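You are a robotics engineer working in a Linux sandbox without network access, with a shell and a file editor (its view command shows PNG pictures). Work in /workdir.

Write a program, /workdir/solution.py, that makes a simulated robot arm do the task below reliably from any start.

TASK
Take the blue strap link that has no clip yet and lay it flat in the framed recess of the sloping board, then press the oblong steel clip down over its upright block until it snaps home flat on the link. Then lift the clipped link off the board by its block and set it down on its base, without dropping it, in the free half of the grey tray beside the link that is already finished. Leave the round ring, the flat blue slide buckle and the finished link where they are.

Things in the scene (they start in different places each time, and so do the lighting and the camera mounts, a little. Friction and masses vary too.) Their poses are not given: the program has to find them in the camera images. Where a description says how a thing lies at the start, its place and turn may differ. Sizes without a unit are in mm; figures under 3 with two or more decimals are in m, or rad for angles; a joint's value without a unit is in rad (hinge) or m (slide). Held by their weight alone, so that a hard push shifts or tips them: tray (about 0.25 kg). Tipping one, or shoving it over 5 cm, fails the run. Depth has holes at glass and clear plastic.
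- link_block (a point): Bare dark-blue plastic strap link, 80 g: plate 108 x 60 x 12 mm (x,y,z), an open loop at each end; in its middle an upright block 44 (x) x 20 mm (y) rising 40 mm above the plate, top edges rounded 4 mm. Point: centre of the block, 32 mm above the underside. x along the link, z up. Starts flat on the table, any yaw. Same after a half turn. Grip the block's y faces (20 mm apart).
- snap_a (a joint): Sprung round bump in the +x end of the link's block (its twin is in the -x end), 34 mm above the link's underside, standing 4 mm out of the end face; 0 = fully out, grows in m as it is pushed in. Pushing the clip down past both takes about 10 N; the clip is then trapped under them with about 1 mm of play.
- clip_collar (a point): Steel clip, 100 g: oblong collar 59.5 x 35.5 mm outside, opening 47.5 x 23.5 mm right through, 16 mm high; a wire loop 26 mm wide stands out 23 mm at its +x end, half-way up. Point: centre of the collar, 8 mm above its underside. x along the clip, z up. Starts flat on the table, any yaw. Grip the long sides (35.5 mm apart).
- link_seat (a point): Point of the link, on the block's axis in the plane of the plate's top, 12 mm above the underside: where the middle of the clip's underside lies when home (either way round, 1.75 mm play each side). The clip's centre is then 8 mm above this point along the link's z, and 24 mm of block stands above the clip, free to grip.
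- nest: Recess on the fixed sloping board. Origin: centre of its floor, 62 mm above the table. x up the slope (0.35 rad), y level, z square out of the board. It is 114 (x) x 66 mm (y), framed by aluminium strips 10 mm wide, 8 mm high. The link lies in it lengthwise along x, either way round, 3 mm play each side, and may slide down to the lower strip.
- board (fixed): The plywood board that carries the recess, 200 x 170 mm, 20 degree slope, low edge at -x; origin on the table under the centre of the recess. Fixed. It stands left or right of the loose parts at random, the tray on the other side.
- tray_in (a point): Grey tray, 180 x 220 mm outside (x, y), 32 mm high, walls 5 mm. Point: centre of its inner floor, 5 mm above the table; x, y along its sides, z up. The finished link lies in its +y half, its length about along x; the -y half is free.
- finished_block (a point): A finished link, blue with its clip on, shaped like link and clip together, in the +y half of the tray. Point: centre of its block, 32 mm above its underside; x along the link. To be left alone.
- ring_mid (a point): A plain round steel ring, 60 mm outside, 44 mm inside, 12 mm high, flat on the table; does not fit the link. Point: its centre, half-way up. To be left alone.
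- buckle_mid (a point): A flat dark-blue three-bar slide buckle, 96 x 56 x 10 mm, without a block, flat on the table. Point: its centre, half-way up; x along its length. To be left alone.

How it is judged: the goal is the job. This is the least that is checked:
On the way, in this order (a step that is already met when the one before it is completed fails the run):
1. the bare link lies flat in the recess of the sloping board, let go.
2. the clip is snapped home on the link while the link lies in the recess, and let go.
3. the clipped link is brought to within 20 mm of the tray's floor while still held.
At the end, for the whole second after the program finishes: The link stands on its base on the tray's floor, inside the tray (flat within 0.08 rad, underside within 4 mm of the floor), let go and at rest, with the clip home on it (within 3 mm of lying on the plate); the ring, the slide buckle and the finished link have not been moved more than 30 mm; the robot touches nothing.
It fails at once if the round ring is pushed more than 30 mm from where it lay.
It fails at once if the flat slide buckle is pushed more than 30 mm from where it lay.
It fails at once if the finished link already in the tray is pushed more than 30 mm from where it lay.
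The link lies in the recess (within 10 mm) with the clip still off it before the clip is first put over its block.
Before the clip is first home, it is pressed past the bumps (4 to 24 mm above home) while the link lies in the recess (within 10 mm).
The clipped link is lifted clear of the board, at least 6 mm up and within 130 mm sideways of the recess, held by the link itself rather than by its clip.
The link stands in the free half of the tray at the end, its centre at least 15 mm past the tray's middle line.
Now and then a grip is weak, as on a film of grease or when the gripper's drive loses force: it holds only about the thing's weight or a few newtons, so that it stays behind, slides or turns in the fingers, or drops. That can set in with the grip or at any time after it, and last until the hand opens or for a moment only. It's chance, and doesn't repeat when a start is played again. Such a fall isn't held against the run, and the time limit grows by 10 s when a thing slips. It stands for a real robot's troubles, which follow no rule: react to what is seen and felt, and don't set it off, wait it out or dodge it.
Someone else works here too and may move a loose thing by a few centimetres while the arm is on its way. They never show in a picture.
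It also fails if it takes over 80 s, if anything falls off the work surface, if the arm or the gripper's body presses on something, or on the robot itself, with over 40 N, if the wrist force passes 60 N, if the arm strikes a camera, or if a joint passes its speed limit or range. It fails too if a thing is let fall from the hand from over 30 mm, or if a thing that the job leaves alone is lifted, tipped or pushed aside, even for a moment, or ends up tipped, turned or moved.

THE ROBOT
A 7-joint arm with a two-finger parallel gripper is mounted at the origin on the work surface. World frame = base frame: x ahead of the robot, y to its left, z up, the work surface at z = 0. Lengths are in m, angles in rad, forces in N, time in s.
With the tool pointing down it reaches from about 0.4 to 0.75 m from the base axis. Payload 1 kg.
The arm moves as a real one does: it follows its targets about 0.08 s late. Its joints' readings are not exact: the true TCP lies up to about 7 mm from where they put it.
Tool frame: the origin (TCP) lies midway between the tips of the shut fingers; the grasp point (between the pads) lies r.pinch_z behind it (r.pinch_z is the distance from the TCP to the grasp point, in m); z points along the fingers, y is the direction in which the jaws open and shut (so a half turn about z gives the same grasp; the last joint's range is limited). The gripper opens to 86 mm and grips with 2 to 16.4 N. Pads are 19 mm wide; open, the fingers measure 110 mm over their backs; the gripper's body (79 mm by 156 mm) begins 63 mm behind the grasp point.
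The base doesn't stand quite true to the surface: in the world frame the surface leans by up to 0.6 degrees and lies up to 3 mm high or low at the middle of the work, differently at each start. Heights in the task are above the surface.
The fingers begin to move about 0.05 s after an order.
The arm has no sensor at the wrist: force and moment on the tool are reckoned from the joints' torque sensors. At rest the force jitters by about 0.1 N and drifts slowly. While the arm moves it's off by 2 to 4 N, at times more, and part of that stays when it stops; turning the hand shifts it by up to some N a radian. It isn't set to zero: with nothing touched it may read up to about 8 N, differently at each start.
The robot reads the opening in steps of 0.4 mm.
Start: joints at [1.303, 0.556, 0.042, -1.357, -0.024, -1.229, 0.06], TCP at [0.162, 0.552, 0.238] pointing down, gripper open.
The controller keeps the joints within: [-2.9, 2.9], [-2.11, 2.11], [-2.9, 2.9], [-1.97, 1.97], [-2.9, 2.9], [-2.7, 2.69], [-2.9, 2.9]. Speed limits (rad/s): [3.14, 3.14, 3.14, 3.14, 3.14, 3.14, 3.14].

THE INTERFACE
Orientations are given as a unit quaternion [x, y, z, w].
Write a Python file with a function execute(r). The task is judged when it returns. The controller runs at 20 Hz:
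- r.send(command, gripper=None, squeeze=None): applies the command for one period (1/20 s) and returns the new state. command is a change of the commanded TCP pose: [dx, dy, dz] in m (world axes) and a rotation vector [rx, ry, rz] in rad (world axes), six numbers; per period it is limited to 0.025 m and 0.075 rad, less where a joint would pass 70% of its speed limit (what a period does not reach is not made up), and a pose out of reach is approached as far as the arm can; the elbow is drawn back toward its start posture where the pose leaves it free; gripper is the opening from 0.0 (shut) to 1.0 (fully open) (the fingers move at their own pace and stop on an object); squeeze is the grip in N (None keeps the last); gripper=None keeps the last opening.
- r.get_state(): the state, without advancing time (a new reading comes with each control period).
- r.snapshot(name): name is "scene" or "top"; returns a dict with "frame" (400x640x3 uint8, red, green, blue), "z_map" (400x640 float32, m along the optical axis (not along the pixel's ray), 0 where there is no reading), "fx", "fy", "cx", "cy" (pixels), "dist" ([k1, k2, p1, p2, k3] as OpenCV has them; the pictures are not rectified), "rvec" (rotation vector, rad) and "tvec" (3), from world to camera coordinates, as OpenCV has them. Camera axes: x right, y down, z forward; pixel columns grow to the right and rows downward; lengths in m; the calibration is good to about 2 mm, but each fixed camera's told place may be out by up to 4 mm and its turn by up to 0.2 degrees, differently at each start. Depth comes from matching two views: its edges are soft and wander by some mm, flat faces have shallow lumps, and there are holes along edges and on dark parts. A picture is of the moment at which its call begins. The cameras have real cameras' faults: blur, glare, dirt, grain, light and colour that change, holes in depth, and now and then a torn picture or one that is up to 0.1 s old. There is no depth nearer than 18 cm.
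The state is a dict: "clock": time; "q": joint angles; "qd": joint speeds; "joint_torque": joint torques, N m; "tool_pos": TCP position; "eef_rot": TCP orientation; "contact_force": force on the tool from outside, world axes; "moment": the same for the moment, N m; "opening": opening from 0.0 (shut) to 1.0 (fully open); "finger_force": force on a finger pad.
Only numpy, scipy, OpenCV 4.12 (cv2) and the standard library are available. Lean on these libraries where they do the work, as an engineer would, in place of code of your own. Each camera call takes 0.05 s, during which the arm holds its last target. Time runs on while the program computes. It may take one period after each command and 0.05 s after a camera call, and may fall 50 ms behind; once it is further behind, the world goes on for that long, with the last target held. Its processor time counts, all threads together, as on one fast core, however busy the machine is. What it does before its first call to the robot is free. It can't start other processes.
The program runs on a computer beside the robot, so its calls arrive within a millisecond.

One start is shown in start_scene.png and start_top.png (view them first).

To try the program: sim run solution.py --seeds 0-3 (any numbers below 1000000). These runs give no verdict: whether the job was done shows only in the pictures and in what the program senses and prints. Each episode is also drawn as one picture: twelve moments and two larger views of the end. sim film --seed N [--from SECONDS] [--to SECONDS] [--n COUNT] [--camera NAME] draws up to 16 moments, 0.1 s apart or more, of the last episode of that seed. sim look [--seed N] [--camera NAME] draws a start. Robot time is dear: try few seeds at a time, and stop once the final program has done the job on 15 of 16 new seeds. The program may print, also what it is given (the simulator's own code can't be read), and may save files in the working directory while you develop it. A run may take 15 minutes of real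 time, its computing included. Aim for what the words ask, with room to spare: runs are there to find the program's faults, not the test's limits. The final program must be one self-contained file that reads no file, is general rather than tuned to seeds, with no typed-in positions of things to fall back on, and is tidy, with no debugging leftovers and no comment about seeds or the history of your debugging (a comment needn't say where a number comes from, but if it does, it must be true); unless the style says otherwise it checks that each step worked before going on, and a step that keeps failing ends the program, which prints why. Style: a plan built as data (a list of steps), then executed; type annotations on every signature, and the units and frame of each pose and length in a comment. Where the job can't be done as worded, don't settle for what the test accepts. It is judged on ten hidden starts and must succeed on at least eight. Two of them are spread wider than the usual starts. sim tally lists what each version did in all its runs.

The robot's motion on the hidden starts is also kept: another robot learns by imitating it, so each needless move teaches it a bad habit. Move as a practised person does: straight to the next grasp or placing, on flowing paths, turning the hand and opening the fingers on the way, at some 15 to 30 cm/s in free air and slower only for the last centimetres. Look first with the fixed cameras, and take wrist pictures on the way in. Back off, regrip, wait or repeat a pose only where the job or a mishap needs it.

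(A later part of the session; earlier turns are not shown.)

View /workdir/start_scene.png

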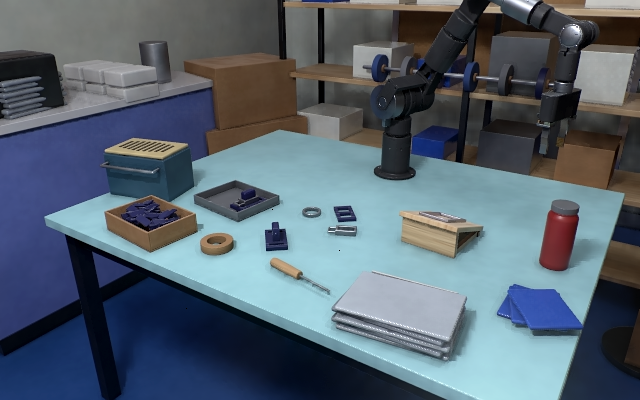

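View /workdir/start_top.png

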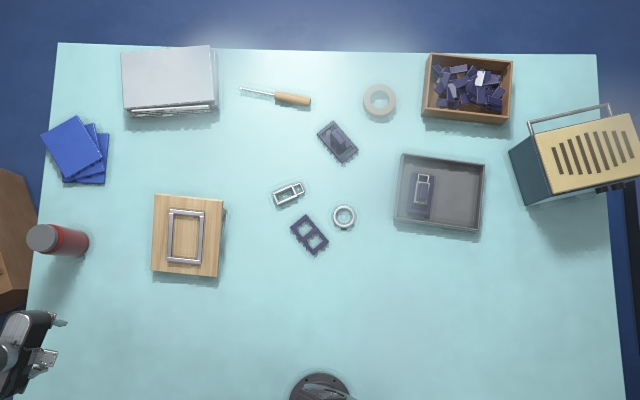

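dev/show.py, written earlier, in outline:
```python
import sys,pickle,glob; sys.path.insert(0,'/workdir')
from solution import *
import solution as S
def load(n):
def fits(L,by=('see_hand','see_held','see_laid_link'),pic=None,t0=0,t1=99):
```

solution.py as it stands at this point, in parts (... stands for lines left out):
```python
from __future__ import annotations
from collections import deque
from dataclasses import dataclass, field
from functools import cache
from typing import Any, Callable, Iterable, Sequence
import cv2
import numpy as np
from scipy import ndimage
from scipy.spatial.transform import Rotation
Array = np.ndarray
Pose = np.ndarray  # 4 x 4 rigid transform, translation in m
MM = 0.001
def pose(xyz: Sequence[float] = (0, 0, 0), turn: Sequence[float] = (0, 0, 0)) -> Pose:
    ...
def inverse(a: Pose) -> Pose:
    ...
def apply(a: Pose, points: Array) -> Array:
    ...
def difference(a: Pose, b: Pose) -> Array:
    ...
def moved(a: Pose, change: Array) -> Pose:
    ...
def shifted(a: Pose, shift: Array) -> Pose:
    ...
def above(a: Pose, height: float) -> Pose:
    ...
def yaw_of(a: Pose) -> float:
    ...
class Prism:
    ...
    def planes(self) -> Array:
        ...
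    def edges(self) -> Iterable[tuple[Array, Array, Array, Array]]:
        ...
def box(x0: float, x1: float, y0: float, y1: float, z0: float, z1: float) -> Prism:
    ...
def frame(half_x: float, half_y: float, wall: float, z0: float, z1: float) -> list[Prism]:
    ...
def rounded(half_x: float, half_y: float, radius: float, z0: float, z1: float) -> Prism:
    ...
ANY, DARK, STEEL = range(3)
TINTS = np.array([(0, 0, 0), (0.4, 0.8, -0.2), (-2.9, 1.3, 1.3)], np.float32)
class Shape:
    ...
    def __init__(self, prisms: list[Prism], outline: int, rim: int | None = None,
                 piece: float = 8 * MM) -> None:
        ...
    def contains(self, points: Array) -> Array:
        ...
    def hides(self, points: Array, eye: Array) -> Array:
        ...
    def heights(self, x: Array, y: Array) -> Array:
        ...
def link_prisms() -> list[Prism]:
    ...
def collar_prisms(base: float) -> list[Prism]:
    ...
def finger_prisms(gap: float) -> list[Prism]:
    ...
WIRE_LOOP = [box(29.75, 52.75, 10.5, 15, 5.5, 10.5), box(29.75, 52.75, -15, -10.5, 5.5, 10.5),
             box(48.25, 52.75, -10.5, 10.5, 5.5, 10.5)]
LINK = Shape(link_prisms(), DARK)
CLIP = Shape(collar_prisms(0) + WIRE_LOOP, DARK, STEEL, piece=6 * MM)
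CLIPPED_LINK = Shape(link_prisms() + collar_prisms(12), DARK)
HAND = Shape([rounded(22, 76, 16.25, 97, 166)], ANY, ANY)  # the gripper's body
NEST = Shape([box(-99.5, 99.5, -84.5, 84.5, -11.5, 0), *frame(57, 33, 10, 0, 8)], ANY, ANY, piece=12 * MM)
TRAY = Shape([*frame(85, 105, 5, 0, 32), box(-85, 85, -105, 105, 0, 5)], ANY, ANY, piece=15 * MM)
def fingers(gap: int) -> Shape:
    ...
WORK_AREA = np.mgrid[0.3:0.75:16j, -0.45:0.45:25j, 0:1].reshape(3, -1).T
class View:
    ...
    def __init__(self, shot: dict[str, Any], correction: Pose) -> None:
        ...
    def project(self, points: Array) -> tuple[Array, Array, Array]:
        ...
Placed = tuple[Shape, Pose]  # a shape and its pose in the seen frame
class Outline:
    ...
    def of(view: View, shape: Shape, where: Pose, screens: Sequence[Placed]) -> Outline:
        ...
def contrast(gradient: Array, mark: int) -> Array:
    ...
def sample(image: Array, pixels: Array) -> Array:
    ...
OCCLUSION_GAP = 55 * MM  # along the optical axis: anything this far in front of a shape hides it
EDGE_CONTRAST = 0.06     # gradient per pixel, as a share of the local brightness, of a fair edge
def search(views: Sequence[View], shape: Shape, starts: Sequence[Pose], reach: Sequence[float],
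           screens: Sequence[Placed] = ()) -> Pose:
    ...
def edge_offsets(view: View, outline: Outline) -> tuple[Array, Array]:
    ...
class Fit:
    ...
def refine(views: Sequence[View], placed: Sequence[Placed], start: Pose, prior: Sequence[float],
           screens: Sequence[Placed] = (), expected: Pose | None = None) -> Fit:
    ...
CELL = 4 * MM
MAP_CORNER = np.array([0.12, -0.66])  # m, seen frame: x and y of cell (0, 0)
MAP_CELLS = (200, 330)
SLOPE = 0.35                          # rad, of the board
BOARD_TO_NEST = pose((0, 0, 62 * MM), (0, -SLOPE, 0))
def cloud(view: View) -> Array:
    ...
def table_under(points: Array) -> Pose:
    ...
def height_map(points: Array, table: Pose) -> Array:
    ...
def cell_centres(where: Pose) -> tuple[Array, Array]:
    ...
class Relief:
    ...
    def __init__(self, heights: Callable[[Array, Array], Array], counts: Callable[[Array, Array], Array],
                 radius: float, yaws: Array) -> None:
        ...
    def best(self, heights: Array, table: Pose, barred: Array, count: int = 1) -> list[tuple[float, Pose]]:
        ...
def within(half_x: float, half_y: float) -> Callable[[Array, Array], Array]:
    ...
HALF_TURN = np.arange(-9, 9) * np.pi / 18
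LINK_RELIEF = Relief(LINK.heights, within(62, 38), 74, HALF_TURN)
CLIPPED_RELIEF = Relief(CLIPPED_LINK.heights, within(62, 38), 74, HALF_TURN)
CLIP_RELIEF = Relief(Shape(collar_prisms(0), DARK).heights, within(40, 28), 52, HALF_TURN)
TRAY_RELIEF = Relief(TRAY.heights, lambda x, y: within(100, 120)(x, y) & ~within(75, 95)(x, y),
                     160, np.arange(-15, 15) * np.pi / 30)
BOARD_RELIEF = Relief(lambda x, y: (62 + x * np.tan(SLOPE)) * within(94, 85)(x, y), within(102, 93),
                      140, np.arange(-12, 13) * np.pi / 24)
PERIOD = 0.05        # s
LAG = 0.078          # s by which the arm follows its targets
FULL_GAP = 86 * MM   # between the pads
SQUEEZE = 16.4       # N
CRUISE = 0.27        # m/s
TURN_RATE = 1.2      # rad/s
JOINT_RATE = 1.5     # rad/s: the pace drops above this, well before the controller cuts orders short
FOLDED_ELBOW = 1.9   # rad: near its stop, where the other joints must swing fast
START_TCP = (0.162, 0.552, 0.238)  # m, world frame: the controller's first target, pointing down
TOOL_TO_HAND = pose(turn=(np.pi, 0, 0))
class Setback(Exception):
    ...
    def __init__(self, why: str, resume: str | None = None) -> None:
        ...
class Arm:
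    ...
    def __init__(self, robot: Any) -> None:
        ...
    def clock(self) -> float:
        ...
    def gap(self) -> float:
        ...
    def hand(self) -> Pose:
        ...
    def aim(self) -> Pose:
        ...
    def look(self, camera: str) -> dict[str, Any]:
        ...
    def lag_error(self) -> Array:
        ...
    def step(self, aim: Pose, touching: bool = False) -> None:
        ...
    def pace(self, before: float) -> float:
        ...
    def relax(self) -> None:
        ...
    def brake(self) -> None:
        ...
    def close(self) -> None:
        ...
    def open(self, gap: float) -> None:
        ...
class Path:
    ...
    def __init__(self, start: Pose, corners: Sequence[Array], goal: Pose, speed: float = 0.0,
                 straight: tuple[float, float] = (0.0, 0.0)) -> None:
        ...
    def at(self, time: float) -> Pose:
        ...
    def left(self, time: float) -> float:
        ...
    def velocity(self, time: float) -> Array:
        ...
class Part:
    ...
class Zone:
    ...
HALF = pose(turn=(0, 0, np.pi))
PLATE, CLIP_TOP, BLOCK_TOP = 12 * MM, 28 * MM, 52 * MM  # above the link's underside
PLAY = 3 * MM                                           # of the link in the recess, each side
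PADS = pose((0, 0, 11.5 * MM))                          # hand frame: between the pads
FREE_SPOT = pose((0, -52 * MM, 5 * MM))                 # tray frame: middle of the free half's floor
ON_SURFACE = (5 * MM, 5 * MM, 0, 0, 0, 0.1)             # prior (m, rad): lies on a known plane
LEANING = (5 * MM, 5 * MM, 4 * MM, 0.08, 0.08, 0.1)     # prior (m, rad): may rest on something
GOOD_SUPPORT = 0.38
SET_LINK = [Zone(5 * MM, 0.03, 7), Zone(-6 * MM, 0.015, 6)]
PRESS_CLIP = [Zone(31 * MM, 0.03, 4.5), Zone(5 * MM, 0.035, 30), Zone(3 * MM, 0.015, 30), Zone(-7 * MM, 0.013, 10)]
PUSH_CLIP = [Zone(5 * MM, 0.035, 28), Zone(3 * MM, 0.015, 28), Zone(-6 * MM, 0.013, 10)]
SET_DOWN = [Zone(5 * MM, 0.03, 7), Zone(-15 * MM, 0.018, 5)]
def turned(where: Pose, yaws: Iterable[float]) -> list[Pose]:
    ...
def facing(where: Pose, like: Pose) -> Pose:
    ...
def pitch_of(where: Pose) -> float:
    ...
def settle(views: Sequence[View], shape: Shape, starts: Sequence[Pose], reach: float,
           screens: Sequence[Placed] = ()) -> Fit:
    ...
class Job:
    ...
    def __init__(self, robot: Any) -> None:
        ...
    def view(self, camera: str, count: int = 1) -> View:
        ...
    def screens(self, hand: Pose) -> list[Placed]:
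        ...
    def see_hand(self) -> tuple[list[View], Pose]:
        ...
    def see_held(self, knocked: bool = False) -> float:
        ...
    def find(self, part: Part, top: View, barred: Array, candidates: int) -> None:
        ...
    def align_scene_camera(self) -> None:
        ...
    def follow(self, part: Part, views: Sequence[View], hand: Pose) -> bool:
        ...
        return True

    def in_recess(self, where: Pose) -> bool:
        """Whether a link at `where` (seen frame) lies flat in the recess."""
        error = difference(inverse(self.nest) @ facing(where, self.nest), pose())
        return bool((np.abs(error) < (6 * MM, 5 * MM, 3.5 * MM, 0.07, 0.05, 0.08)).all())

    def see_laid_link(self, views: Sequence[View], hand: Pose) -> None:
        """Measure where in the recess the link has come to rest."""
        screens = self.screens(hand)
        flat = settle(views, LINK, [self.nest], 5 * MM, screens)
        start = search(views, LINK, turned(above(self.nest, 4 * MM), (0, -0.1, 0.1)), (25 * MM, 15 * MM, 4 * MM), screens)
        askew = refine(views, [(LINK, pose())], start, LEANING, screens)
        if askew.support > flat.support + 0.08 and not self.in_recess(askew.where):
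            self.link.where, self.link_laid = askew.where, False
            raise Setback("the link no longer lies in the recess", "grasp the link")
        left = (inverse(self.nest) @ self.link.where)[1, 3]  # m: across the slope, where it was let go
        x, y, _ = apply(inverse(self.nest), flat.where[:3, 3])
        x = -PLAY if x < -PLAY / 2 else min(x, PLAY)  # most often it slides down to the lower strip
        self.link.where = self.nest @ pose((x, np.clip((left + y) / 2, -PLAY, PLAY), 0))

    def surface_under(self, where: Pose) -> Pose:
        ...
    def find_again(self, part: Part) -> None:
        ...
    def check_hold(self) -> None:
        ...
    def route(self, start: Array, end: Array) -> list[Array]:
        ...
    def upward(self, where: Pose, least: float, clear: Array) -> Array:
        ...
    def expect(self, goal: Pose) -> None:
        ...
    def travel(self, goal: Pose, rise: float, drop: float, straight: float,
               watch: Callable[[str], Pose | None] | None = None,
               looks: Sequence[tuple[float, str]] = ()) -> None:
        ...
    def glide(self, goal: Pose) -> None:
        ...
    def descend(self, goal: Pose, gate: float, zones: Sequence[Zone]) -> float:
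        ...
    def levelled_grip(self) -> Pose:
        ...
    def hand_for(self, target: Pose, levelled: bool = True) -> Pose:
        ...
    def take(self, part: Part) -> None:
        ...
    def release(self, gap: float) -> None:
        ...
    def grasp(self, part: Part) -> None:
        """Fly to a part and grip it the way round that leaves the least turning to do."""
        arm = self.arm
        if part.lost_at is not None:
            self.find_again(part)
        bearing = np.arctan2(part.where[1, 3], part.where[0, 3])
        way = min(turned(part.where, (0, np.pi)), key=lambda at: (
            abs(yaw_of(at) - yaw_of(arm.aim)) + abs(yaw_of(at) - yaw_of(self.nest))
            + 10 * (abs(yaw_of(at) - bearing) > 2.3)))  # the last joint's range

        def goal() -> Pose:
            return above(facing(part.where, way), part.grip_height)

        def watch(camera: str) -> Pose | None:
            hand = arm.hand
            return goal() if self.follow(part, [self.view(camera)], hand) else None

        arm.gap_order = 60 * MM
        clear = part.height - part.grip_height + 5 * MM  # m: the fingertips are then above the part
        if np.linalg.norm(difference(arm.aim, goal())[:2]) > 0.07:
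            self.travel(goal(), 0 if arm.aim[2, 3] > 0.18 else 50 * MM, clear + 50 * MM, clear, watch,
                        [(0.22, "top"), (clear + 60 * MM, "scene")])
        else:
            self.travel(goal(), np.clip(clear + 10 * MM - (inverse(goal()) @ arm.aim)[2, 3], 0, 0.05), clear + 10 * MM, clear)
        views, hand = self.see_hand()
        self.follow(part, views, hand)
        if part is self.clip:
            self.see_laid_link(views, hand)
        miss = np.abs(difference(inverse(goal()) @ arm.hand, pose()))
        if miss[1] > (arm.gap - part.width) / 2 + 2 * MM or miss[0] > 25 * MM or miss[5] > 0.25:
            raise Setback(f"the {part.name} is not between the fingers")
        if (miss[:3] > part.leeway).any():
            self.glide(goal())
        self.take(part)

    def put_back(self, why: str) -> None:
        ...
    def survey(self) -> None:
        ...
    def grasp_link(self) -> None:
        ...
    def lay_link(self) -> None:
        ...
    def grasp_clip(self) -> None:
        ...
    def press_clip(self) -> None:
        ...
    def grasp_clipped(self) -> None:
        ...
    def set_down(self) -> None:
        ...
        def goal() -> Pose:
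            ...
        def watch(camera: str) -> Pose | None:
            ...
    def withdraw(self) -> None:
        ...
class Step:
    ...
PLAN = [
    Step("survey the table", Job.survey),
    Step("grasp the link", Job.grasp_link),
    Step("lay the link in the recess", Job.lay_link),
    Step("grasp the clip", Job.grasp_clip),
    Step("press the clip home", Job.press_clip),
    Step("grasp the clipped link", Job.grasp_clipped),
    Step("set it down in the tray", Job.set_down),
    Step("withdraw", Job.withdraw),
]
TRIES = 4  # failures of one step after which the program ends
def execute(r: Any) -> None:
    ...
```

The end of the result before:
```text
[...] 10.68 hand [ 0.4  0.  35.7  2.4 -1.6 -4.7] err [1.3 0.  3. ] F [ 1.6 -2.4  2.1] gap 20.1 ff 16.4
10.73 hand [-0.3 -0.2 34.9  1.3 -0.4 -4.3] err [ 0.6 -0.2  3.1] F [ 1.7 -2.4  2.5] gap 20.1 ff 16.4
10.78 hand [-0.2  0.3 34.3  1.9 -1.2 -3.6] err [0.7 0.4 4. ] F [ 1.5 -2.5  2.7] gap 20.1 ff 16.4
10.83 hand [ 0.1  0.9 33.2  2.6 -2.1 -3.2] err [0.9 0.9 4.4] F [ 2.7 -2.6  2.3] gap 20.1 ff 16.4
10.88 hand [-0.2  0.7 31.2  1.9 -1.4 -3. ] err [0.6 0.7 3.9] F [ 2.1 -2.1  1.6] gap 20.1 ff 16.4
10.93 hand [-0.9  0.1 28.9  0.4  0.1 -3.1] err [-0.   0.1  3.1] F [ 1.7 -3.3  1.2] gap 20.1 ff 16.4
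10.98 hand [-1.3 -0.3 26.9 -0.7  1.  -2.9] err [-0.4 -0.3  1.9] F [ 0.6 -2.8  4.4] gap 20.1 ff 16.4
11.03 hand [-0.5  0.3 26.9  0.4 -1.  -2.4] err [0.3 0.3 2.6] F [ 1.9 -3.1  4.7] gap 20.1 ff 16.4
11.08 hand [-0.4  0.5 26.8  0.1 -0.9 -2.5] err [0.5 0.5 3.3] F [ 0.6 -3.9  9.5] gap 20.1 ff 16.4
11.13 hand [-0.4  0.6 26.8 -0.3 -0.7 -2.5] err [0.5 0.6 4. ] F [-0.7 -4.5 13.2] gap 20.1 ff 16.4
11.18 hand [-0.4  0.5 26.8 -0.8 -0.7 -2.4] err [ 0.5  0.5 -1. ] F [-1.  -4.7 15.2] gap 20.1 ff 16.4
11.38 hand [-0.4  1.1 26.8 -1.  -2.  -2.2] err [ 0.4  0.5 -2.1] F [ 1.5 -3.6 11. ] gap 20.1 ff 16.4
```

```bash
cd /workdir/dev && cat > t13.py <<'E'
from show import *
import copy
def subset(S,keep):
    S=copy.copy(S); k=keep(S)
    for a in('mid','span','first','second'): setattr(S,a,getattr(S,a)[k])
    return S
FR=Shape(frame(57,33,10,0,8),ANY,ANY,piece=.012); BD=Shape([NEST.prisms[0]],ANY,ANY,piece=.012)
N2={'cur':NEST,'frame':FR,'board':BD,'ftop':subset(FR,lambda S:S.first[:,2]>.5),'top':subset(NEST,lambda S:S.first[:,2]>.5),
 'lowx':subset(NEST,lambda S:(S.second[:,0]<.5)&(S.first[:,0]<.5))}
rows=[]
for fn in sorted(glob.glob('/workdir/data/r_*.pkl'),key=lambda f:f[-9:]):
    n=fn[-9:-4]; L=load(n); N=L['nest']; 
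    fs=[f for f in L['fits'] if f['by'] in('see_laid_link','seat_link')]
    if not fs: continue
    f=fs[0]; sh=dict(L['shots'][0]['shot']); sh['frame']=np.sort([s['shot']['frame'] for s in L['shots'][:3]],axis=0)[1]; V0=View(sh,I)
    V=[View(L['shots'][i]['shot'],c) for i,c in f['views']]
    sc=[(HAND,f['hand'])] if f.get('hand') is not None else ()
    a=settle(V[1:],LINK,[N],.005,sc); b=settle(V,LINK,[N],.005,sc); c=settle(V[:1],LINK,[N],.005,sc)
    B=N@inverse(BOARD_TO_NEST)
    r=[mm(refine([V0],[(S,BOARD_TO_NEST)],B,ON_SURFACE).where@BOARD_TO_NEST,N)[:2] for S in N2.values()]
    s=refine(V[:1],[(NEST,I)],N,(.003,.003,.003,0,0,0),[(LINK,b.where)])
    print(n,(N[:2,3]*100).round(),'link top',mm(a.where,N)[:2],'both',mm(b.where,N)[:2],'scene',mm(c.where,N)[:2],'|',*[f'{k} {v}' for k,v in zip(N2,r)],'sceneNest',mm(s.where,N)[:3])
    rows.append([mm(a.where,N)[0]-v[0] for v in r]+[mm(b.where,N)[0]-v[0] for v in r])
print(np.mean(rows,0),np.std(rows,0).round(2).tolist()); print(V0.eye,V[0].eye)
E
python3 t13.py
```

```bash
cd /workdir/dev && cat > t14.py <<'E'
from show import *
L=load(sys.argv[1]); N=L['nest']
for l in L['log']:
    if float(sys.argv[2])<=l['clock']<=float(sys.argv[3]):
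        h=shifted(hand_of(l),l['off'])
        if mm(h,N)[2]<float(sys.argv[4]): print('%.2f'%l['clock'],'hand',mm(h,N)[:3],'F',l['contact_force']@N[:3,:3],'M',l['moment']@N[:3,:3]*1000)
E
python3 t14.py 17995 5 14 40
```

```text
16479 [ 43. -33.] link top [-4.4 -0.9] both [-4.4 -1. ] scene [-1.7  0.6] | cur [-0.1 -0. ] frame [0.8 0.1] board [-0.1  0.1] ftop [ 0.3 -0.3] top [ 0.1 -0.2] lowx [ 0. -0.] sceneNest [ 0.4 -0.3  0.7]
16502 [49. 43.] link top [-4.1  0.8] both [-3.9  0.7] scene [-0.6  2.1] | cur [-0. -0.] frame [-1.6  1.5] board [ 0.2 -0.2] ftop [-0.7  0.1] top [-0.1 -0.2] lowx [0.4 0.1] sceneNest [ 0.5 -0.5  0.2]
16937 [55. 42.] link top [-2.4  0.2] both [-2.5  0.5] scene [4.3 5.4] | cur [-0.  0.] frame [-1.1  2.6] board [-0.1 -0.5] ftop [0.  2.8] top [ 0.4 -0.5] lowx [0.9 0.1] sceneNest [-0.2  0.2  0.2]
16938 [ 42. -33.] link top [-4.5 -1.7] both [-4.5 -1.7] scene [-1.5  0.2] | cur [-0. -0.] frame [0.7 0.1] board [-0.1  0.1] ftop [ 0.4 -0.3] top [ 0.2 -0. ] lowx [ 0. -0.] sceneNest [ 0.3 -0.2  0.4]
16967 [60. 36.] link top [-2.2 -0.4] both [-1.7 -0.5] scene [2.7 1.1] | cur [-0. -0.] frame [-0.4  0.7] board [-0.1 -0.2] ftop [0.1 0.1] top [0.2 0. ] lowx [0.5 0. ] sceneNest [0.1 0.1 0.4]
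17391 [ 38. -30.] link top [-2.7 -0.1] both [-2.6 -0.3] scene [-0.5  0.2] | cur [-0.  0.] frame [-1.  -0.1] board [ 0.2 -0.1] ftop [-0.4  0.1] top [0.4 0.2] lowx [ 1.4 -0.1] sceneNest [ 1.2 -1.1  0.7]
17604 [49. 27.] link top [-2.8  1.7] both [-2.7  1.1] scene [-1.4  0.3] | cur [-0. -0.] frame [-0.3  0.4] board [-0.4  0. ] ftop [ 0.5 -0. ] top [ 0.3 -0.1] lowx [1.  0.1] sceneNest [-0.2  1.1  0.3]
17605 [ 38. -30.] link top [-2.7 -0.5] both [-2.6 -0.7] scene [0.2 0. ] | cur [-0.  0.] frame [-1.  -0.1] board [ 0.2 -0.1] ftop [-0.4  0.1] top [0.4 0.2] lowx [ 1.4 -0.1] sceneNest [ 1.2 -1.   0.5]
17612 [ 47. -37.] link top [-5.  -0.6] both [-4.9 -0.6] scene [-3.4  0.4] | cur [-0.  0.] frame [-0.4  0.4] board [0.2 0.2] ftop [-0.3 -0.2] top [-0.   0.2] lowx [-0.  0.] sceneNest [0.1 0.2 0.3]
17710 [60. 36.] link top [-2.   1.3] both [-2.3  2.2] scene [4.9 6.5] | cur [-0. -0.] frame [-0.4  0.7] board [-0.1 -0.2] ftop [0.1 0.1] top [0.2 0. ] lowx [0.5 0. ] sceneNest [0.  0.2 0.4]
17963 [49. 27.] link top [-2.7  1.7] both [-2.7  0.9] scene [-1.3  0.2] | cur [-0. -0.] frame [-0.3  0.4] board [-0.4  0. ] ftop [ 0.5 -0. ] top [ 0.3 -0.1] lowx [1.  0.1] sceneNest [-0.2  0.9  0.3]
17973 [ 38. -30.] link top [-2.7 -0. ] both [-2.7 -0.1] scene [-0.2  1.6] | cur [-0.  0.] frame [-1.  -0.1] board [ 0.2 -0.1] ftop [-0.4  0.1] top [0.4 0.2] lowx [ 1.4 -0.1] sceneNest [ 1.2 -1.   0.1]
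17995 [ 47. -37.] link top [-5.2 -0. ] both [-5.1  0. ] scene [-0.7  5. ] | cur [-0.  0.] frame [-0.4  0.4] board [0.2 0.2] ftop [-0.3 -0.2] top [-0.   0.2] lowx [-0.  0.] sceneNest [0.2 0.2 0.1]
18042 [54. 39.] link top [-1.4  0.8] both [-1.6  1.1] scene [0.9 3.7] | cur [-0. -0.] frame [-0.4  0.4] board [0.1 0.1] ftop [-0.1 -0.1] top [ 0.2 -0.3] lowx [ 0. -0.] sceneNest [0.7 0.5 0.3]
18045 [ 41. -40.] link top [-3.3 -1.1] both [-3.4 -1.1] scene [-5.6 -2.2] | cur [0. 0.] frame [-0.1  0.3] board [ 0.1 -0.2] ftop [-0.2  0.1] top [ 0.1 -0.2] lowx [ 0.3 -0. ] sceneNest [ 0.1 -0.1 -0.5]
18071 [46. 39.] link top [-2.4  0.4] both [-2.5  0.7] scene [4.5 6.5] | cur [-0. -0.] frame [0.3 0.9] board [0.1 0. ] ftop [-0.2 -0. ] top [ 0.5 -0. ] lowx [0.6 0.1] sceneNest [0.3 0.4 0.3]
18139 [ 60. -24.] link top [-4.3 -0.5] both [-4.3 -0.4] scene [1.7 6.5] | cur [-0. -0.] frame [-0.3 -0.3] board [-0.2 -0.2] ftop [0.1 0.2] top [-0.   0.1] lowx [ 0.4 -0. ] sceneNest [0.1 0.2 0.1]
[-3.2 -2.8 -3.2 -3.2 -3.4 -3.8 -3.2 -2.8 -3.2 -3.1 -3.4 -3.8] [1.09, 1.37, 1.13, 1.12, 0.99, 0.94, 1.06, 1.37, 1.11, 1.1, 0.97, 0.91]
[0.3 0.  1.3] [1.7 0.8 0.7]
```

```text
5.02 hand [ 71.1 414.7 -10.8] F [ 1.9 -2.2  0.7] M [-206.7 -136.   -15.9]
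5.07 hand [ 69.  401.   -7.5] F [ 0.6 -2.5  0.2] M [-230.1  -31.6   31.3]
5.12 hand [ 66.5 388.   -4.4] F [ 1.1 -1.7  0.5] M [-158.1  -65.5  -13.2]
5.17 hand [ 64.3 375.4  -1.2] F [ 0.3 -2.2 -1. ] M [-320.7  -14.2   50.2]
5.22 hand [ 62.2 362.7   2. ] F [ 0.7 -3.1 -0.7] M [-391.5  -48.4   41.1]
5.27 hand [ 60.2 349.7   5.3] F [ 0.9 -2.4  0.5] M [-258.7   -3.3   23.6]
5.32 hand [ 58.1 336.6   8.5] F [ 0.9 -2.4 -0.8] M [-328.7  -54.    -3.3]
5.37 hand [ 55.9 323.7  11.8] F [ 0.1 -2.6 -0.7] M [-343.6   53.6   39.5]
5.42 hand [ 53.8 310.8  15. ] F [ 1.4 -1.8 -1.2] M [-332.4  -92.4  -38.8]
5.47 hand [ 51.6 297.9  18.2] F [ 0.6 -1.7  0.2] M [-214.1   37.3   -4.1]
5.52 hand [ 49.5 285.   21.4] F [ 1.3 -2.3 -0.3] M [-313.6  -28.   -47.3]
5.57 hand [ 47.4 272.1  24.6] F [ 0.7 -2.6  0.5] M [-289.5   25.8  -28.8]
5.62 hand [ 45.2 259.1  27.9] F [ 1.6 -3.8  0.1] M [-440.8  -55.4  -89.1]
5.67 hand [ 43.1 246.2  31.1] F [ 1.7 -3.6 -0.4] M [-465.   -66.5 -128. ]
5.72 hand [ 40.9 233.3  34.3] F [ 1.  -4.3 -0.4] M [-538.    27.1  -75.9]
5.77 hand [ 38.8 220.4  37.5] F [ 0.3 -2.4  0.1] M [-281.   119.3  -42.6]
7.67 hand [ 1.5 -0.1 39.7] F [ 0.7 -4.   1.7] M [-403.6   91.9 -237.7]
7.72 hand [ 1.9  0.9 38.1] F [-0.1 -3.8  1.8] M [-361.5  161.  -208. ]
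7.77 hand [ 2.2  1.4 36.6] F [-0.1 -3.8  1.4] M [-393.7  211.7 -216.5]
7.82 hand [ 2.3  1.1 35.5] F [-0.3 -2.7  5.2] M [-208.5   46.9 -175.8]
7.87 hand [ 2.4  0.5 34.7] F [-0.7 -3.8  6.1] M [-279.5  109.2 -189.8]
7.92 hand [ 2.6  0.2 33.3] F [-1.6 -4.5  6.2] M [-393.   217.1 -186. ]
7.97 hand [ 2.4  0.6 32.1] F [-1.2 -4.5 13.8] M [-178.8  164.1 -196.6]
8.02 hand [ 2.6  0.6 32.1] F [-1.2 -4.  11.2] M [-238.5  234.7 -211.3]
8.17 hand [ 2.6  0.2 31.5] F [-0.7 -4.1 10.5] M [-210.1  161.5 -209.2]
8.22 hand [ 2.6  0.2 31.6] F [-0.3 -4.9  8.4] M [-371.3   87.6 -221.5]
8.27 hand [ 2.3  1.  31.9] F [ 0.2 -5.9 -0. ] M [-634.7  209.7 -246.8]
8.32 hand [ 1.9  2.6 34. ] F [-0.9 -7.3 -0.8] M [-1031.3   217.9  -306. ]
8.37 hand [ 4.   2.8 38.6] F [ 1.9 -4.1 -0.5] M [-496.5   79.5 -321.7]
9.27 hand [ 1.7  4.9 39.7] F [-1.  -4.7  0.4] M [-495.2  336.9 -191.9]
9.32 hand [ 1.8  5.4 38. ] F [-1.  -4.5  4.4] M [-359.8  501.7 -227.5]
9.37 hand [ 2.2  4.9 36.8] F [-0.2 -4.9  5.1] M [-394.3  412.  -259.2]
9.42 hand [ 2.4  4.3 35.3] F [ 0.4 -4.7  7.7] M [-381.3  234.  -240.7]
9.47 hand [ 2.3  4.  35. ] F [ 1.  -2.2 16.6] M [ 312.1   26.8 -172. ]
9.52 hand [ 2.3  3.9 34.9] F [-0.3 -2.1 20.4] M [ 392.5  194.5 -175.6]
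9.67 hand [ 2.7  4.3 35.1] F [ 0.8 -3.8 11.8] M [ -42.4   69.1 -192.4]
9.72 hand [ 2.4  4.3 35.2] F [ 0.5 -4.8  9.2] M [-293.5   68.5 -225.8]
9.77 hand [ 1.   5.3 35.4] F [ 0.3 -5.3  0.9] M [-560.6  147.2 -239.1]
9.82 hand [-1.1  7.7 36.8] F [-1.  -3.8 -0. ] M [-407.4  275.  -255.5]
10.97 hand [ 4.   4.7 38.4] F [ 0.  -3.7  0.6] M [-400.6  210.2 -213. ]
11.02 hand [ 3.8  5.4 36.4] F [ 0.2 -2.6 -0.3] M [-321.8  229.1 -175.1]
11.07 hand [ 3.9  5.5 35. ] F [-0.1 -3.5 13.8] M [ -49.9  193.6 -186.8]
11.12 hand [ 4.2  5.3 35. ] F [-0.9 -1.5 13.7] M [ 225.5  454.5 -203.1]
11.17 hand [ 4.1  5.3 34.9] F [-1.4 -1.5 15.9] M [ 265.1  527.9 -209.5]
11.32 hand [ 4.3  5.4 35.3] F [-0.4 -3.1  8.5] M [ -33.3  350.3 -230.3]
11.37 hand [ 4.3  5.4 35.4] F [-0.2 -4.1  6.2] M [-264.9  310.5 -253.8]
11.42 hand [ 4.2  6.  35.7] F [ 0.3 -5.5 -0.8] M [-641.6  190.9 -285.7]
11.47 hand [ 4.   7.6 38. ] F [ 0.6 -3.8 -1. ] M [-487.   185.  -293.4]
12.42 hand [ 0.1  0.6 39.9] F [-0.1 -4.8  1. ] M [-534.9  244.2 -221.1]
12.47 hand [-0.1  1.  38. ] F [-0.5 -4.7  0.8] M [-492.9  221.8 -239.9]
12.52 hand [-0.3  1.3 36.1] F [-0.4 -4.4  1.1] M [-479.8  229.  -239.2]
12.57 hand [-0.3  1.4 34.5] F [-0.5 -3.7  0.8] M [-406.8  272.9 -174.4]
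12.62 hand [-0.4  1.4 32.9] F [ 0.2 -3.3  0.8] M [-334.   186.5 -177.3]
12.67 hand [-0.7  1.7 31.6] F [ 0.8 -2.9  0.7] M [-294.3  116.5 -189.6]
12.72 hand [-0.8  1.8 30.8] F [ 0.6 -2.5  1.2] M [-223.4  111.1 -188.5]
12.77 hand [-0.4  1.5 30.3] F [ 0.6 -2.5  1.1] M [-230.8  117.9 -140.1]
12.82 hand [-0.3  1.5 29.6] F [ 0.8 -3.3  0.8] M [-350.1  125.1 -203.7]
12.87 hand [-0.5  1.7 28.9] F [ 0.3 -2.6  0.7] M [-297.6  146.1 -177.7]
12.92 hand [-0.4  1.7 28.1] F [ 0.5 -2.8  0.8] M [-289.7  151.6 -168. ]
12.97 hand [-0.3  1.7 27.3] F [ 0.1 -3.1  1.3] M [-280.5  176.  -149.2]
13.02 hand [-0.3  1.7 26.9] F [-0.  -2.8  4.8] M [ -98.8  304.7 -182.6]
13.07 hand [-0.3  1.6 26.8] F [-0.2 -2.4  9.3] M [  72.4  296.7 -180.8]
13.12 hand [-0.3  1.6 26.8] F [-0.2 -1.4 11.7] M [ 245.1  238.7 -143.3]
13.17 hand [-0.3  1.6 26.8] F [ 0.1 -2.1  9.9] M [  74.1  235.9 -170.7]
13.22 hand [-0.2  1.6 26.2] F [ 0.5 -3.8  1.7] M [-396.2  145.8 -215.4]
13.27 hand [-0.9  2.1 25.9] F [-0.1 -4.3  1.3] M [-462.8  192.4 -241.4]
13.32 hand [ 3.3  5.  27.1] F [ 0.6 -4.7  1.8] M [-503.1   93.1 -251.4]
13.37 hand [ 3.4  4.9 27.7] F [ 0.7 -4.8  0.6] M [-494.7  142.7 -219. ]
13.42 hand [ 2.7  6.  29.9] F [-0.2 -4.1  0.5] M [-466.3  163.7 -253.7]
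13.47 hand [ 4.5  6.4 34. ] F [ 0.9 -5.1  0.2] M [-540.   114.2 -263.6]
```

```bash
cd /workdir/dev && python3 show.py 17995 all 6 13 | cut -c1-220
```

View /workdir/pics/fit.png

```text
7.17 see_hand HAND ['s', 't'] sup 0.70 d [-1.4  0.3 -1.6 -0.  -0.  -0. ] at [ 447.7 -366.8  110.9] nest off [ 5.5 -3.7  4.7]
7.17 see_held LINK ['s', 't'] sup 0.74 d [-0.5 -0.9  1.3  0.   1.4 -0.1] at [ 455.5 -368.8   84.5] nest [-4.7 -3.4 25.2  0.5  1.6  0.9]
7.17 see_held LINK ['s', 't'] sup 0.77 d [ 1.1 -0.3 -1.  -0.   4.9  0.2] at [ 455.1 -369.6   84.7] nest [-4.8 -4.2 25.5  0.5  5.   1.2]
8.12 see_hand HAND ['s', 't'] sup 0.68 d [ 0.1  1.4  0.7 -0.   0.   0. ] at [ 460.6 -366.1   93. ] nest off [ 0.9 -5.8  3.6]
8.12 see_held LINK ['s', 't'] sup 0.46 d [ 1.1 -0.5  2.4  0.  -3.5  0.1] at [ 468.7 -368.7   69.3] nest [ 2.2 -1.3  6.4 -1.4 -4.1  2.2]
8.12 see_held LINK ['s', 't'] sup 0.60 d [ 0.8 -0.7 -0.1  0.  -2.4  0.1] at [ 469.8 -370.5   67.7] nest [  3.   -2.9   4.4  -1.3 -83.    2.2]
8.67 see_hand HAND ['s', 't'] sup 0.69 d [-0.3  1.2  0.5  0.   0.   0. ] at [ 455.8 -362.8  109.4] nest off [ 1.1 -6.2  3. ]
8.67 see_held LINK ['s', 't'] sup 0.78 d [ 0.8 -0.3 -0.1 -0.   1.2  0.1] at [ 465.7 -367.6   84.3] nest [  4.5  -0.6  21.5   0.7 -82.5   0.4]
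8.67 see_held LINK ['s', 't'] sup 0.78 d [ 1.  -0.3 -0.1 -0.   6.4  0. ] at [ 465.7 -367.6   84.3] nest [  4.5  -0.6  21.5   0.7 -77.4   0.3]
9.62 see_hand HAND ['s', 't'] sup 0.69 d [ 0.2  1.5  0.6 -0.  -0.   0. ] at [ 460.3 -361.9   96.4] nest off [ 0.7 -6.3  2.7]
9.62 see_held LINK ['s', 't'] sup 0.69 d [-0.5  0.6 -0.1  0.   1.1  0.7] at [ 466.8 -365.6   70. ] nest [ 0.3  1.5  7.8 -0.5 -0.4  1. ]
9.62 see_held LINK ['s', 't'] sup 0.68 d [ 1.5  0.6 -0.5 -0.   2.7  0.8] at [ 466.7 -365.6   69.9] nest [ 0.1  1.4  7.8 -0.5  1.3  1. ]
10.17 see_hand HAND ['s', 't'] sup 0.68 d [ 0.1  1.3  0.5 -0.   0.   0. ] at [ 454.3 -361.6  109. ] nest off [ 1.2 -6.1  2.9]
10.17 see_held LINK ['s', 't'] sup 0.74 d [ 0.3 -0.3  0.4  0.  -2.  -0. ] at [ 461.  -365.4   83. ] nest [-0.6  0.8 22.   2.1  0.4  0.5]
10.17 see_held LINK ['s', 't'] sup 0.75 d [ 0.1 -0.3  0.5  0.  -8.6  0. ] at [ 461.  -365.4   83.1] nest [-0.5  0.8 22.1  2.1 -6.1  0.5]
11.27 see_hand HAND ['s', 't'] sup 0.70 d [ 0.2  1.4  0.8  0.  -0.  -0. ] at [ 461.7 -361.    97.1] nest off [ 1.1 -6.2  2.8]
11.27 see_held LINK ['s', 't'] sup 0.69 d [-0.2  0.4 -0.4 -0.  -0.1  0.7] at [ 468.4 -364.5   70.8] nest [1.8 2.8 8.1 1.7 1.5 2.2]
11.27 see_held LINK ['s', 't'] sup 0.66 d [ 4.4  0.7  2.  -0.  69.2  0.8] at [ 468.  -365.7   70.2] nest [ 1.5  1.6  7.6  1.7 -9.2  2.3]
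11.77 see_hand HAND ['s', 't'] sup 0.68 d [-0.1  1.2  0.3 -0.   0.  -0. ] at [ 458.3 -362.1  110.5] nest off [ 1.2 -6.1  3.1]
11.77 see_held LINK ['s', 't'] sup 0.78 d [ 0.4 -0.3  0.4  0.  -1.6 -0.1] at [ 465.4 -366.    84.7] nest [ 4.1  1.  22.1  1.5 -5.8  4.7]
11.77 see_held LINK ['s', 't'] sup 0.79 d [ 0.3 -0.4  0.5  0.  -6.6 -0.1] at [ 465.4 -366.    84.8] nest [  4.2   1.   22.2   1.5 -10.8   4.6]
```

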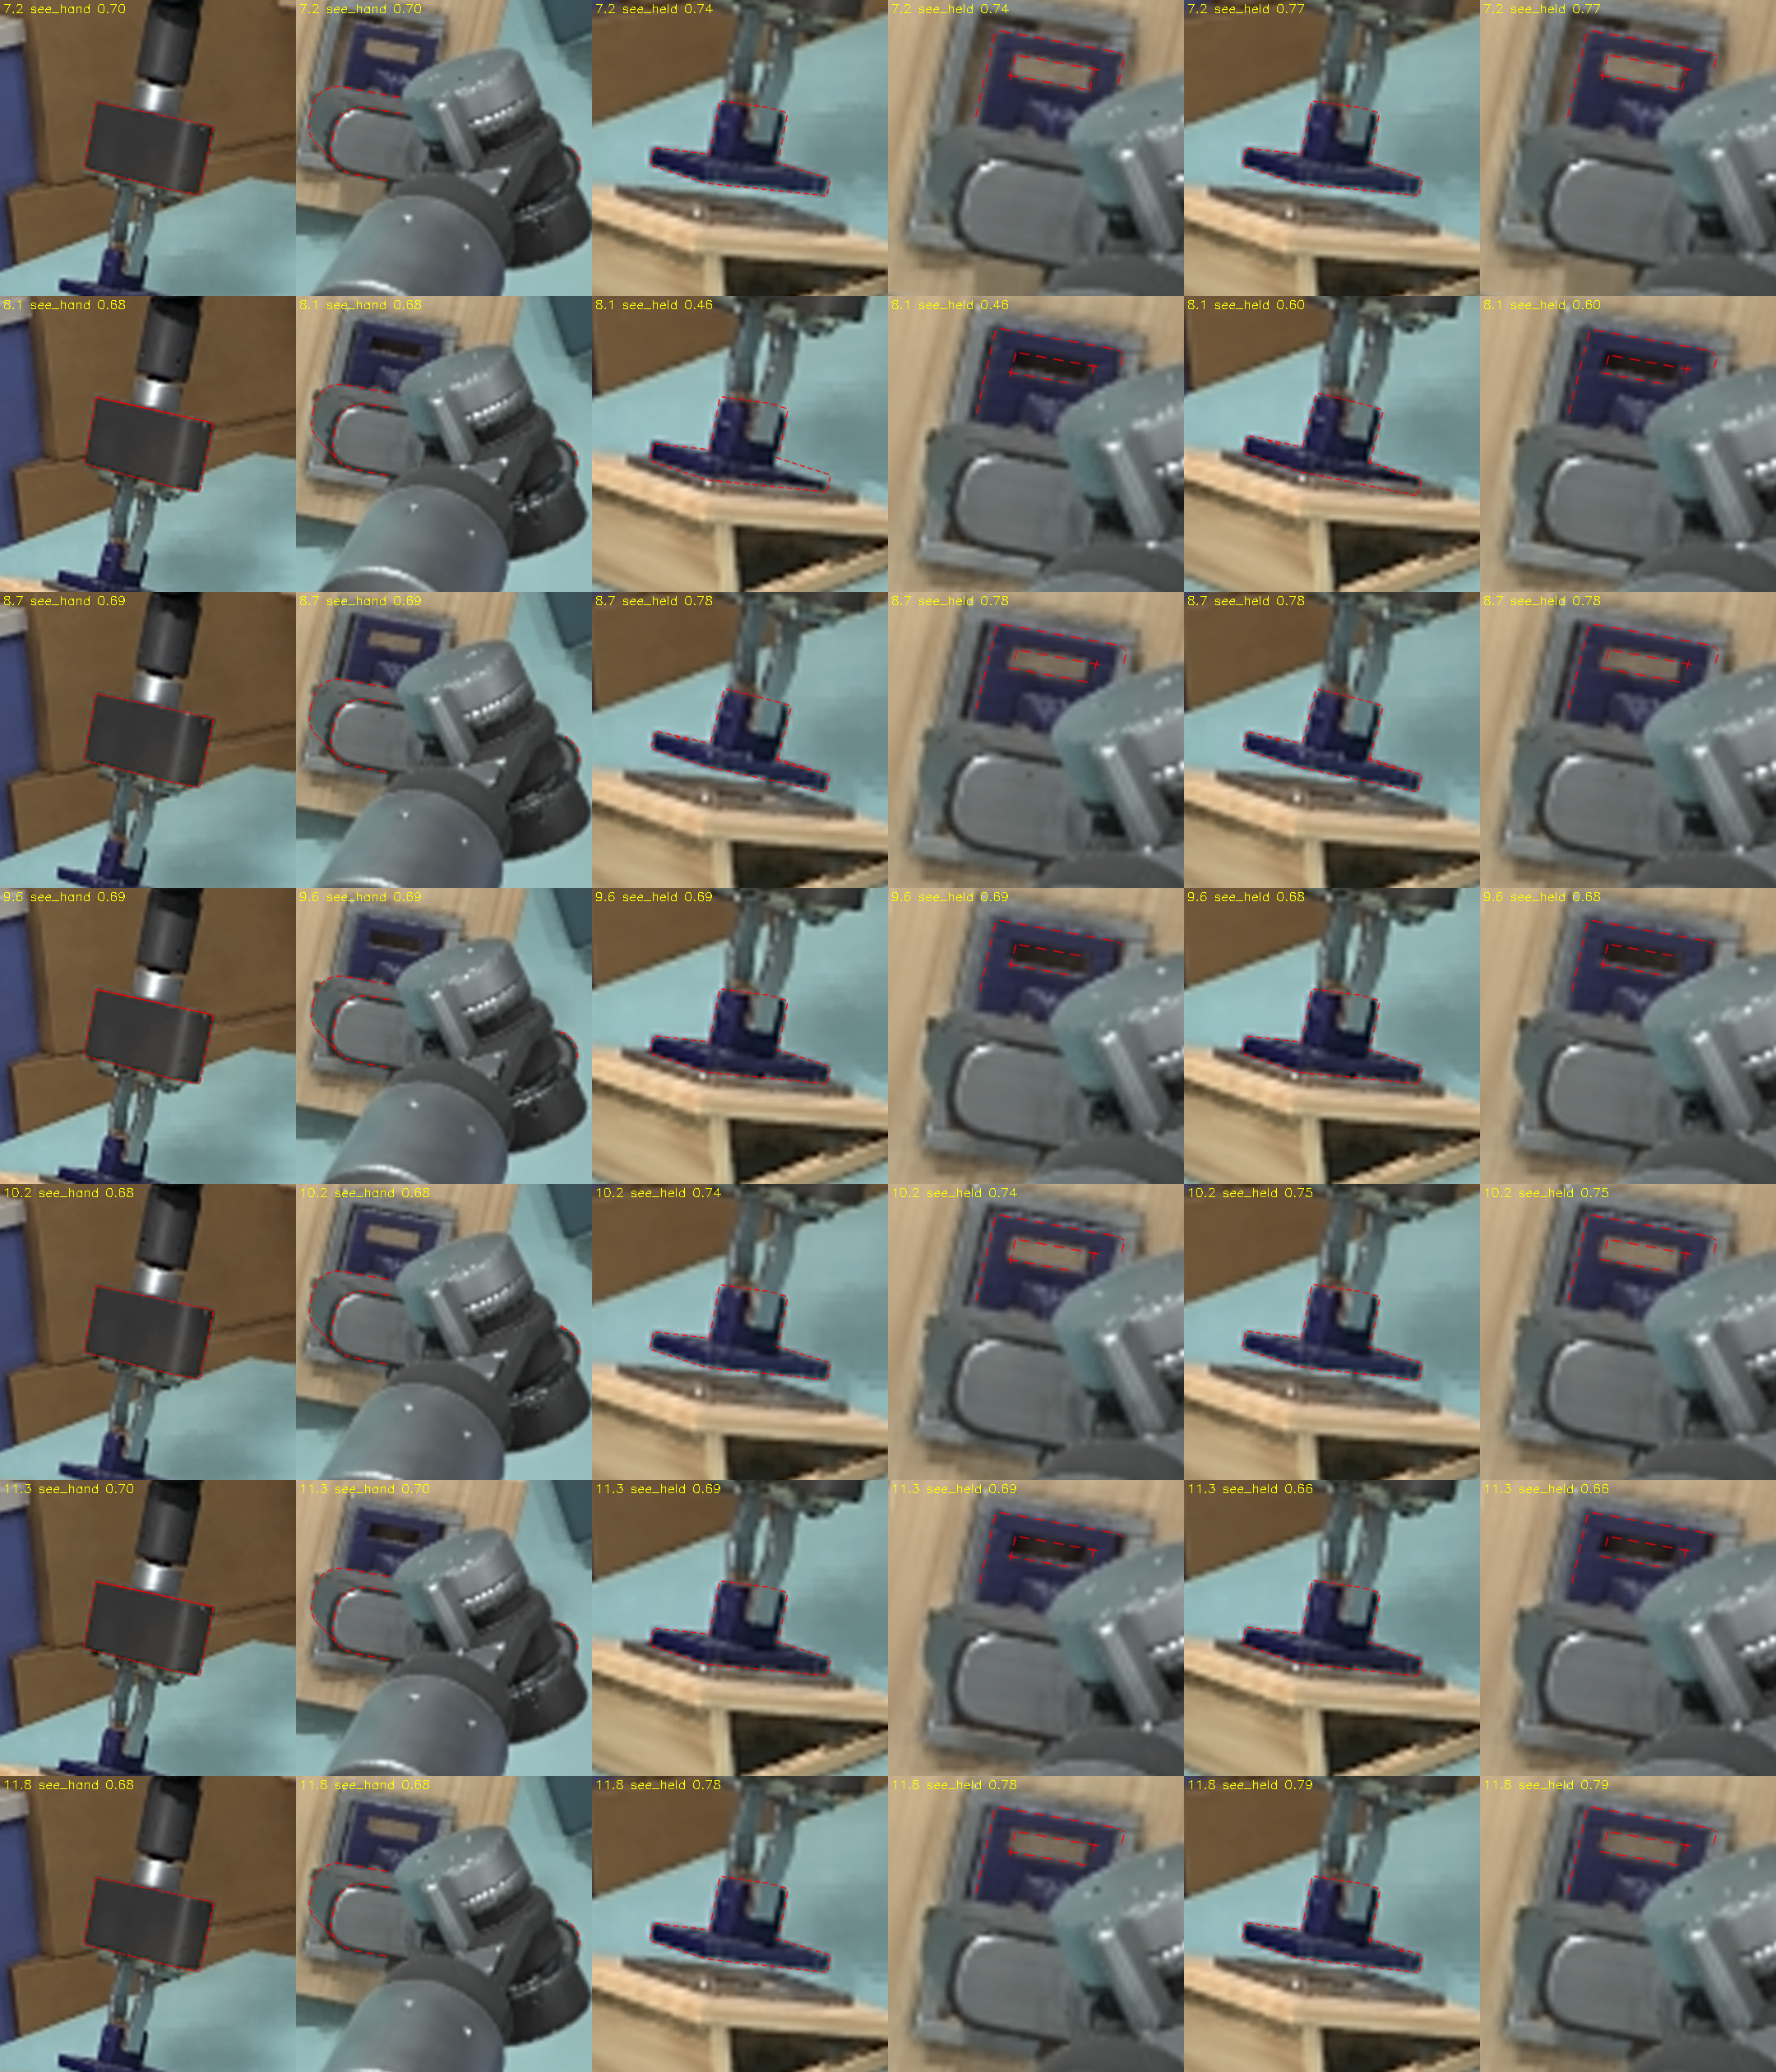

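```bash
cd /workdir/dev && cat > t15.py <<'E'
from show import *
def resid(V,S,w,sc=()):
    o=Outline.of(V,S,w,sc); off,st=edge_offsets(V,o); st=np.nan_to_num(st); v=st*np.exp(-.5*(off/.9)**2); t=v.sum(1); ok=t>.4
    r=(v*off).sum(1)/(t+1e-9); return o,r,ok
for n in '16502 16937 16938 17973 18125 17995 17963 18045 18042 18071 18139'.split():
    L=load(n); N=L['nest']; out=[]
    f=[f for f in L['fits'] if f['placed'][0][0]=='LINK'][0]
    g=[f for f in L['fits'] if f['by']=='see_held'][0]
    for gam in(1,2.2):
        def mk(i,c):
            V=View(L['shots'][i]['shot'],c); V.image=V.image**gam; return V
        V=mk(0,I); w=refine([V],[(LINK,I)],f['where'],ON_SURFACE).where
        o,r,ok=resid(V,LINK,w); loc=apply(inverse(w),o.points)*1000; outer=(abs(loc[:,0])>50)|(abs(loc[:,1])>27)
        s='g%.1f table out %.2f hole %.2f |'%(gam,r[ok&outer].mean(),r[ok&~outer].mean())
        Vs=[mk(i,c) for i,c in g['views']]; sc=[(HAND,g['hand'])]
        ft=refine(Vs,[(LINK,g['placed'][0][1])],g['where'],(.003,.003,.003,0,.01,.005),sc); w=ft.where@g['placed'][0][1]
        for V in Vs:
            o,r,ok=resid(V,LINK,w,sc); s+=' %.2f'%r[ok].mean()
        V=mk(0,I); B=N@inverse(BOARD_TO_NEST); N2=refine([V],[(NEST,BOARD_TO_NEST)],B,ON_SURFACE).where@BOARD_TO_NEST
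        s+=' d %s nest %s'%(mm(facing(w,N),facing(g['where']@g['placed'][0][1],N))[:3],mm(N2,N)[:2])
        out.append(s)
    print(n,*out)
E
python3 t15.py
```

```text
16502 g1.0 table out -0.01 hole -0.09 | -0.21 -0.16 d [-0.   0.4  0.4] nest [-0.  0.] g2.2 table out 0.18 hole 0.00 | -0.08 -0.12 d [0.2 0.5 0.5] nest [-0.   0.6]
16937 g1.0 table out -0.09 hole -0.05 | -0.24 -0.16 d [-0.4 -0.   0.8] nest [-0.  0.] g2.2 table out 0.25 hole 0.07 | -0.16 -0.04 d [-0.2  0.   0.6] nest [-0.2  0.4]
16938 g1.0 table out -0.04 hole -0.09 | -0.19 -0.38 d [-0.7 -2.4 -0.2] nest [0. 0.] g2.2 table out 0.08 hole -0.02 | -0.04 -0.33 d [-0.5 -2.5  0. ] nest [ 0.3 -0.3]
17973 g1.0 table out -0.01 hole -0.04 | -0.20 -0.20 d [-0.4 -2.4  0. ] nest [-0.  0.] g2.2 table out 0.11 hole 0.02 | -0.04 -0.08 d [-0.1 -2.4  0.1] nest [-0.1  0. ]
18125 g1.0 table out -0.07 hole -0.02 | -0.32 -0.19 d [0.1 0.6 0.5] nest [0. 0.] g2.2 table out 0.14 hole 0.05 | -0.33 -0.13 d [0.1 0.7 0.2] nest [-0.1 -0.1]
17995 g1.0 table out 0.01 hole -0.17 | -0.15 -0.25 d [-0.2 -1.1  0.1] nest [-0. -0.] g2.2 table out 0.18 hole 0.02 | -0.03 -0.16 d [-0.  -1.   0.1] nest [0.1 0.2]
17963 g1.0 table out -0.11 hole -0.11 | -0.28 -0.40 d [-0.  -0.2  0.4] nest [-0.  0.] g2.2 table out 0.06 hole 0.02 | -0.23 -0.31 d [ 0.1 -0.   0.1] nest [-0.   0.1]
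18045 g1.0 table out -0.12 hole 0.02 | -0.10 -0.28 d [-0.2 -1.2  0.2] nest [-0.  0.] g2.2 table out 0.08 hole 0.06 | 0.03 -0.18 d [ 0.1 -1.4  0.3] nest [-0. -0.]
18042 g1.0 table out 0.03 hole 0.01 | -0.34 -0.22 d [-0.   0.1  0.2] nest [-0. -0.] g2.2 table out 0.20 hole 0.02 | -0.20 -0.18 d [0.  0.3 0.2] nest [-0.  0.]
18071 g1.0 table out -0.02 hole -0.26 | -0.26 -0.14 d [-0.3  0.   0.3] nest [-0.1 -0.1] g2.2 table out 0.03 hole -0.21 | -0.15 -0.09 d [-0.3  0.1  0.1] nest [-0.2 -0.2]
18139 g1.0 table out -0.06 hole -0.08 | -0.23 -0.31 d [ 0.  -0.3  0.4] nest [-0. -0.] g2.2 table out 0.09 hole -0.00 | -0.12 -0.23 d [ 0.1 -0.3  0.5] nest [ 0.1 -0.2]
```

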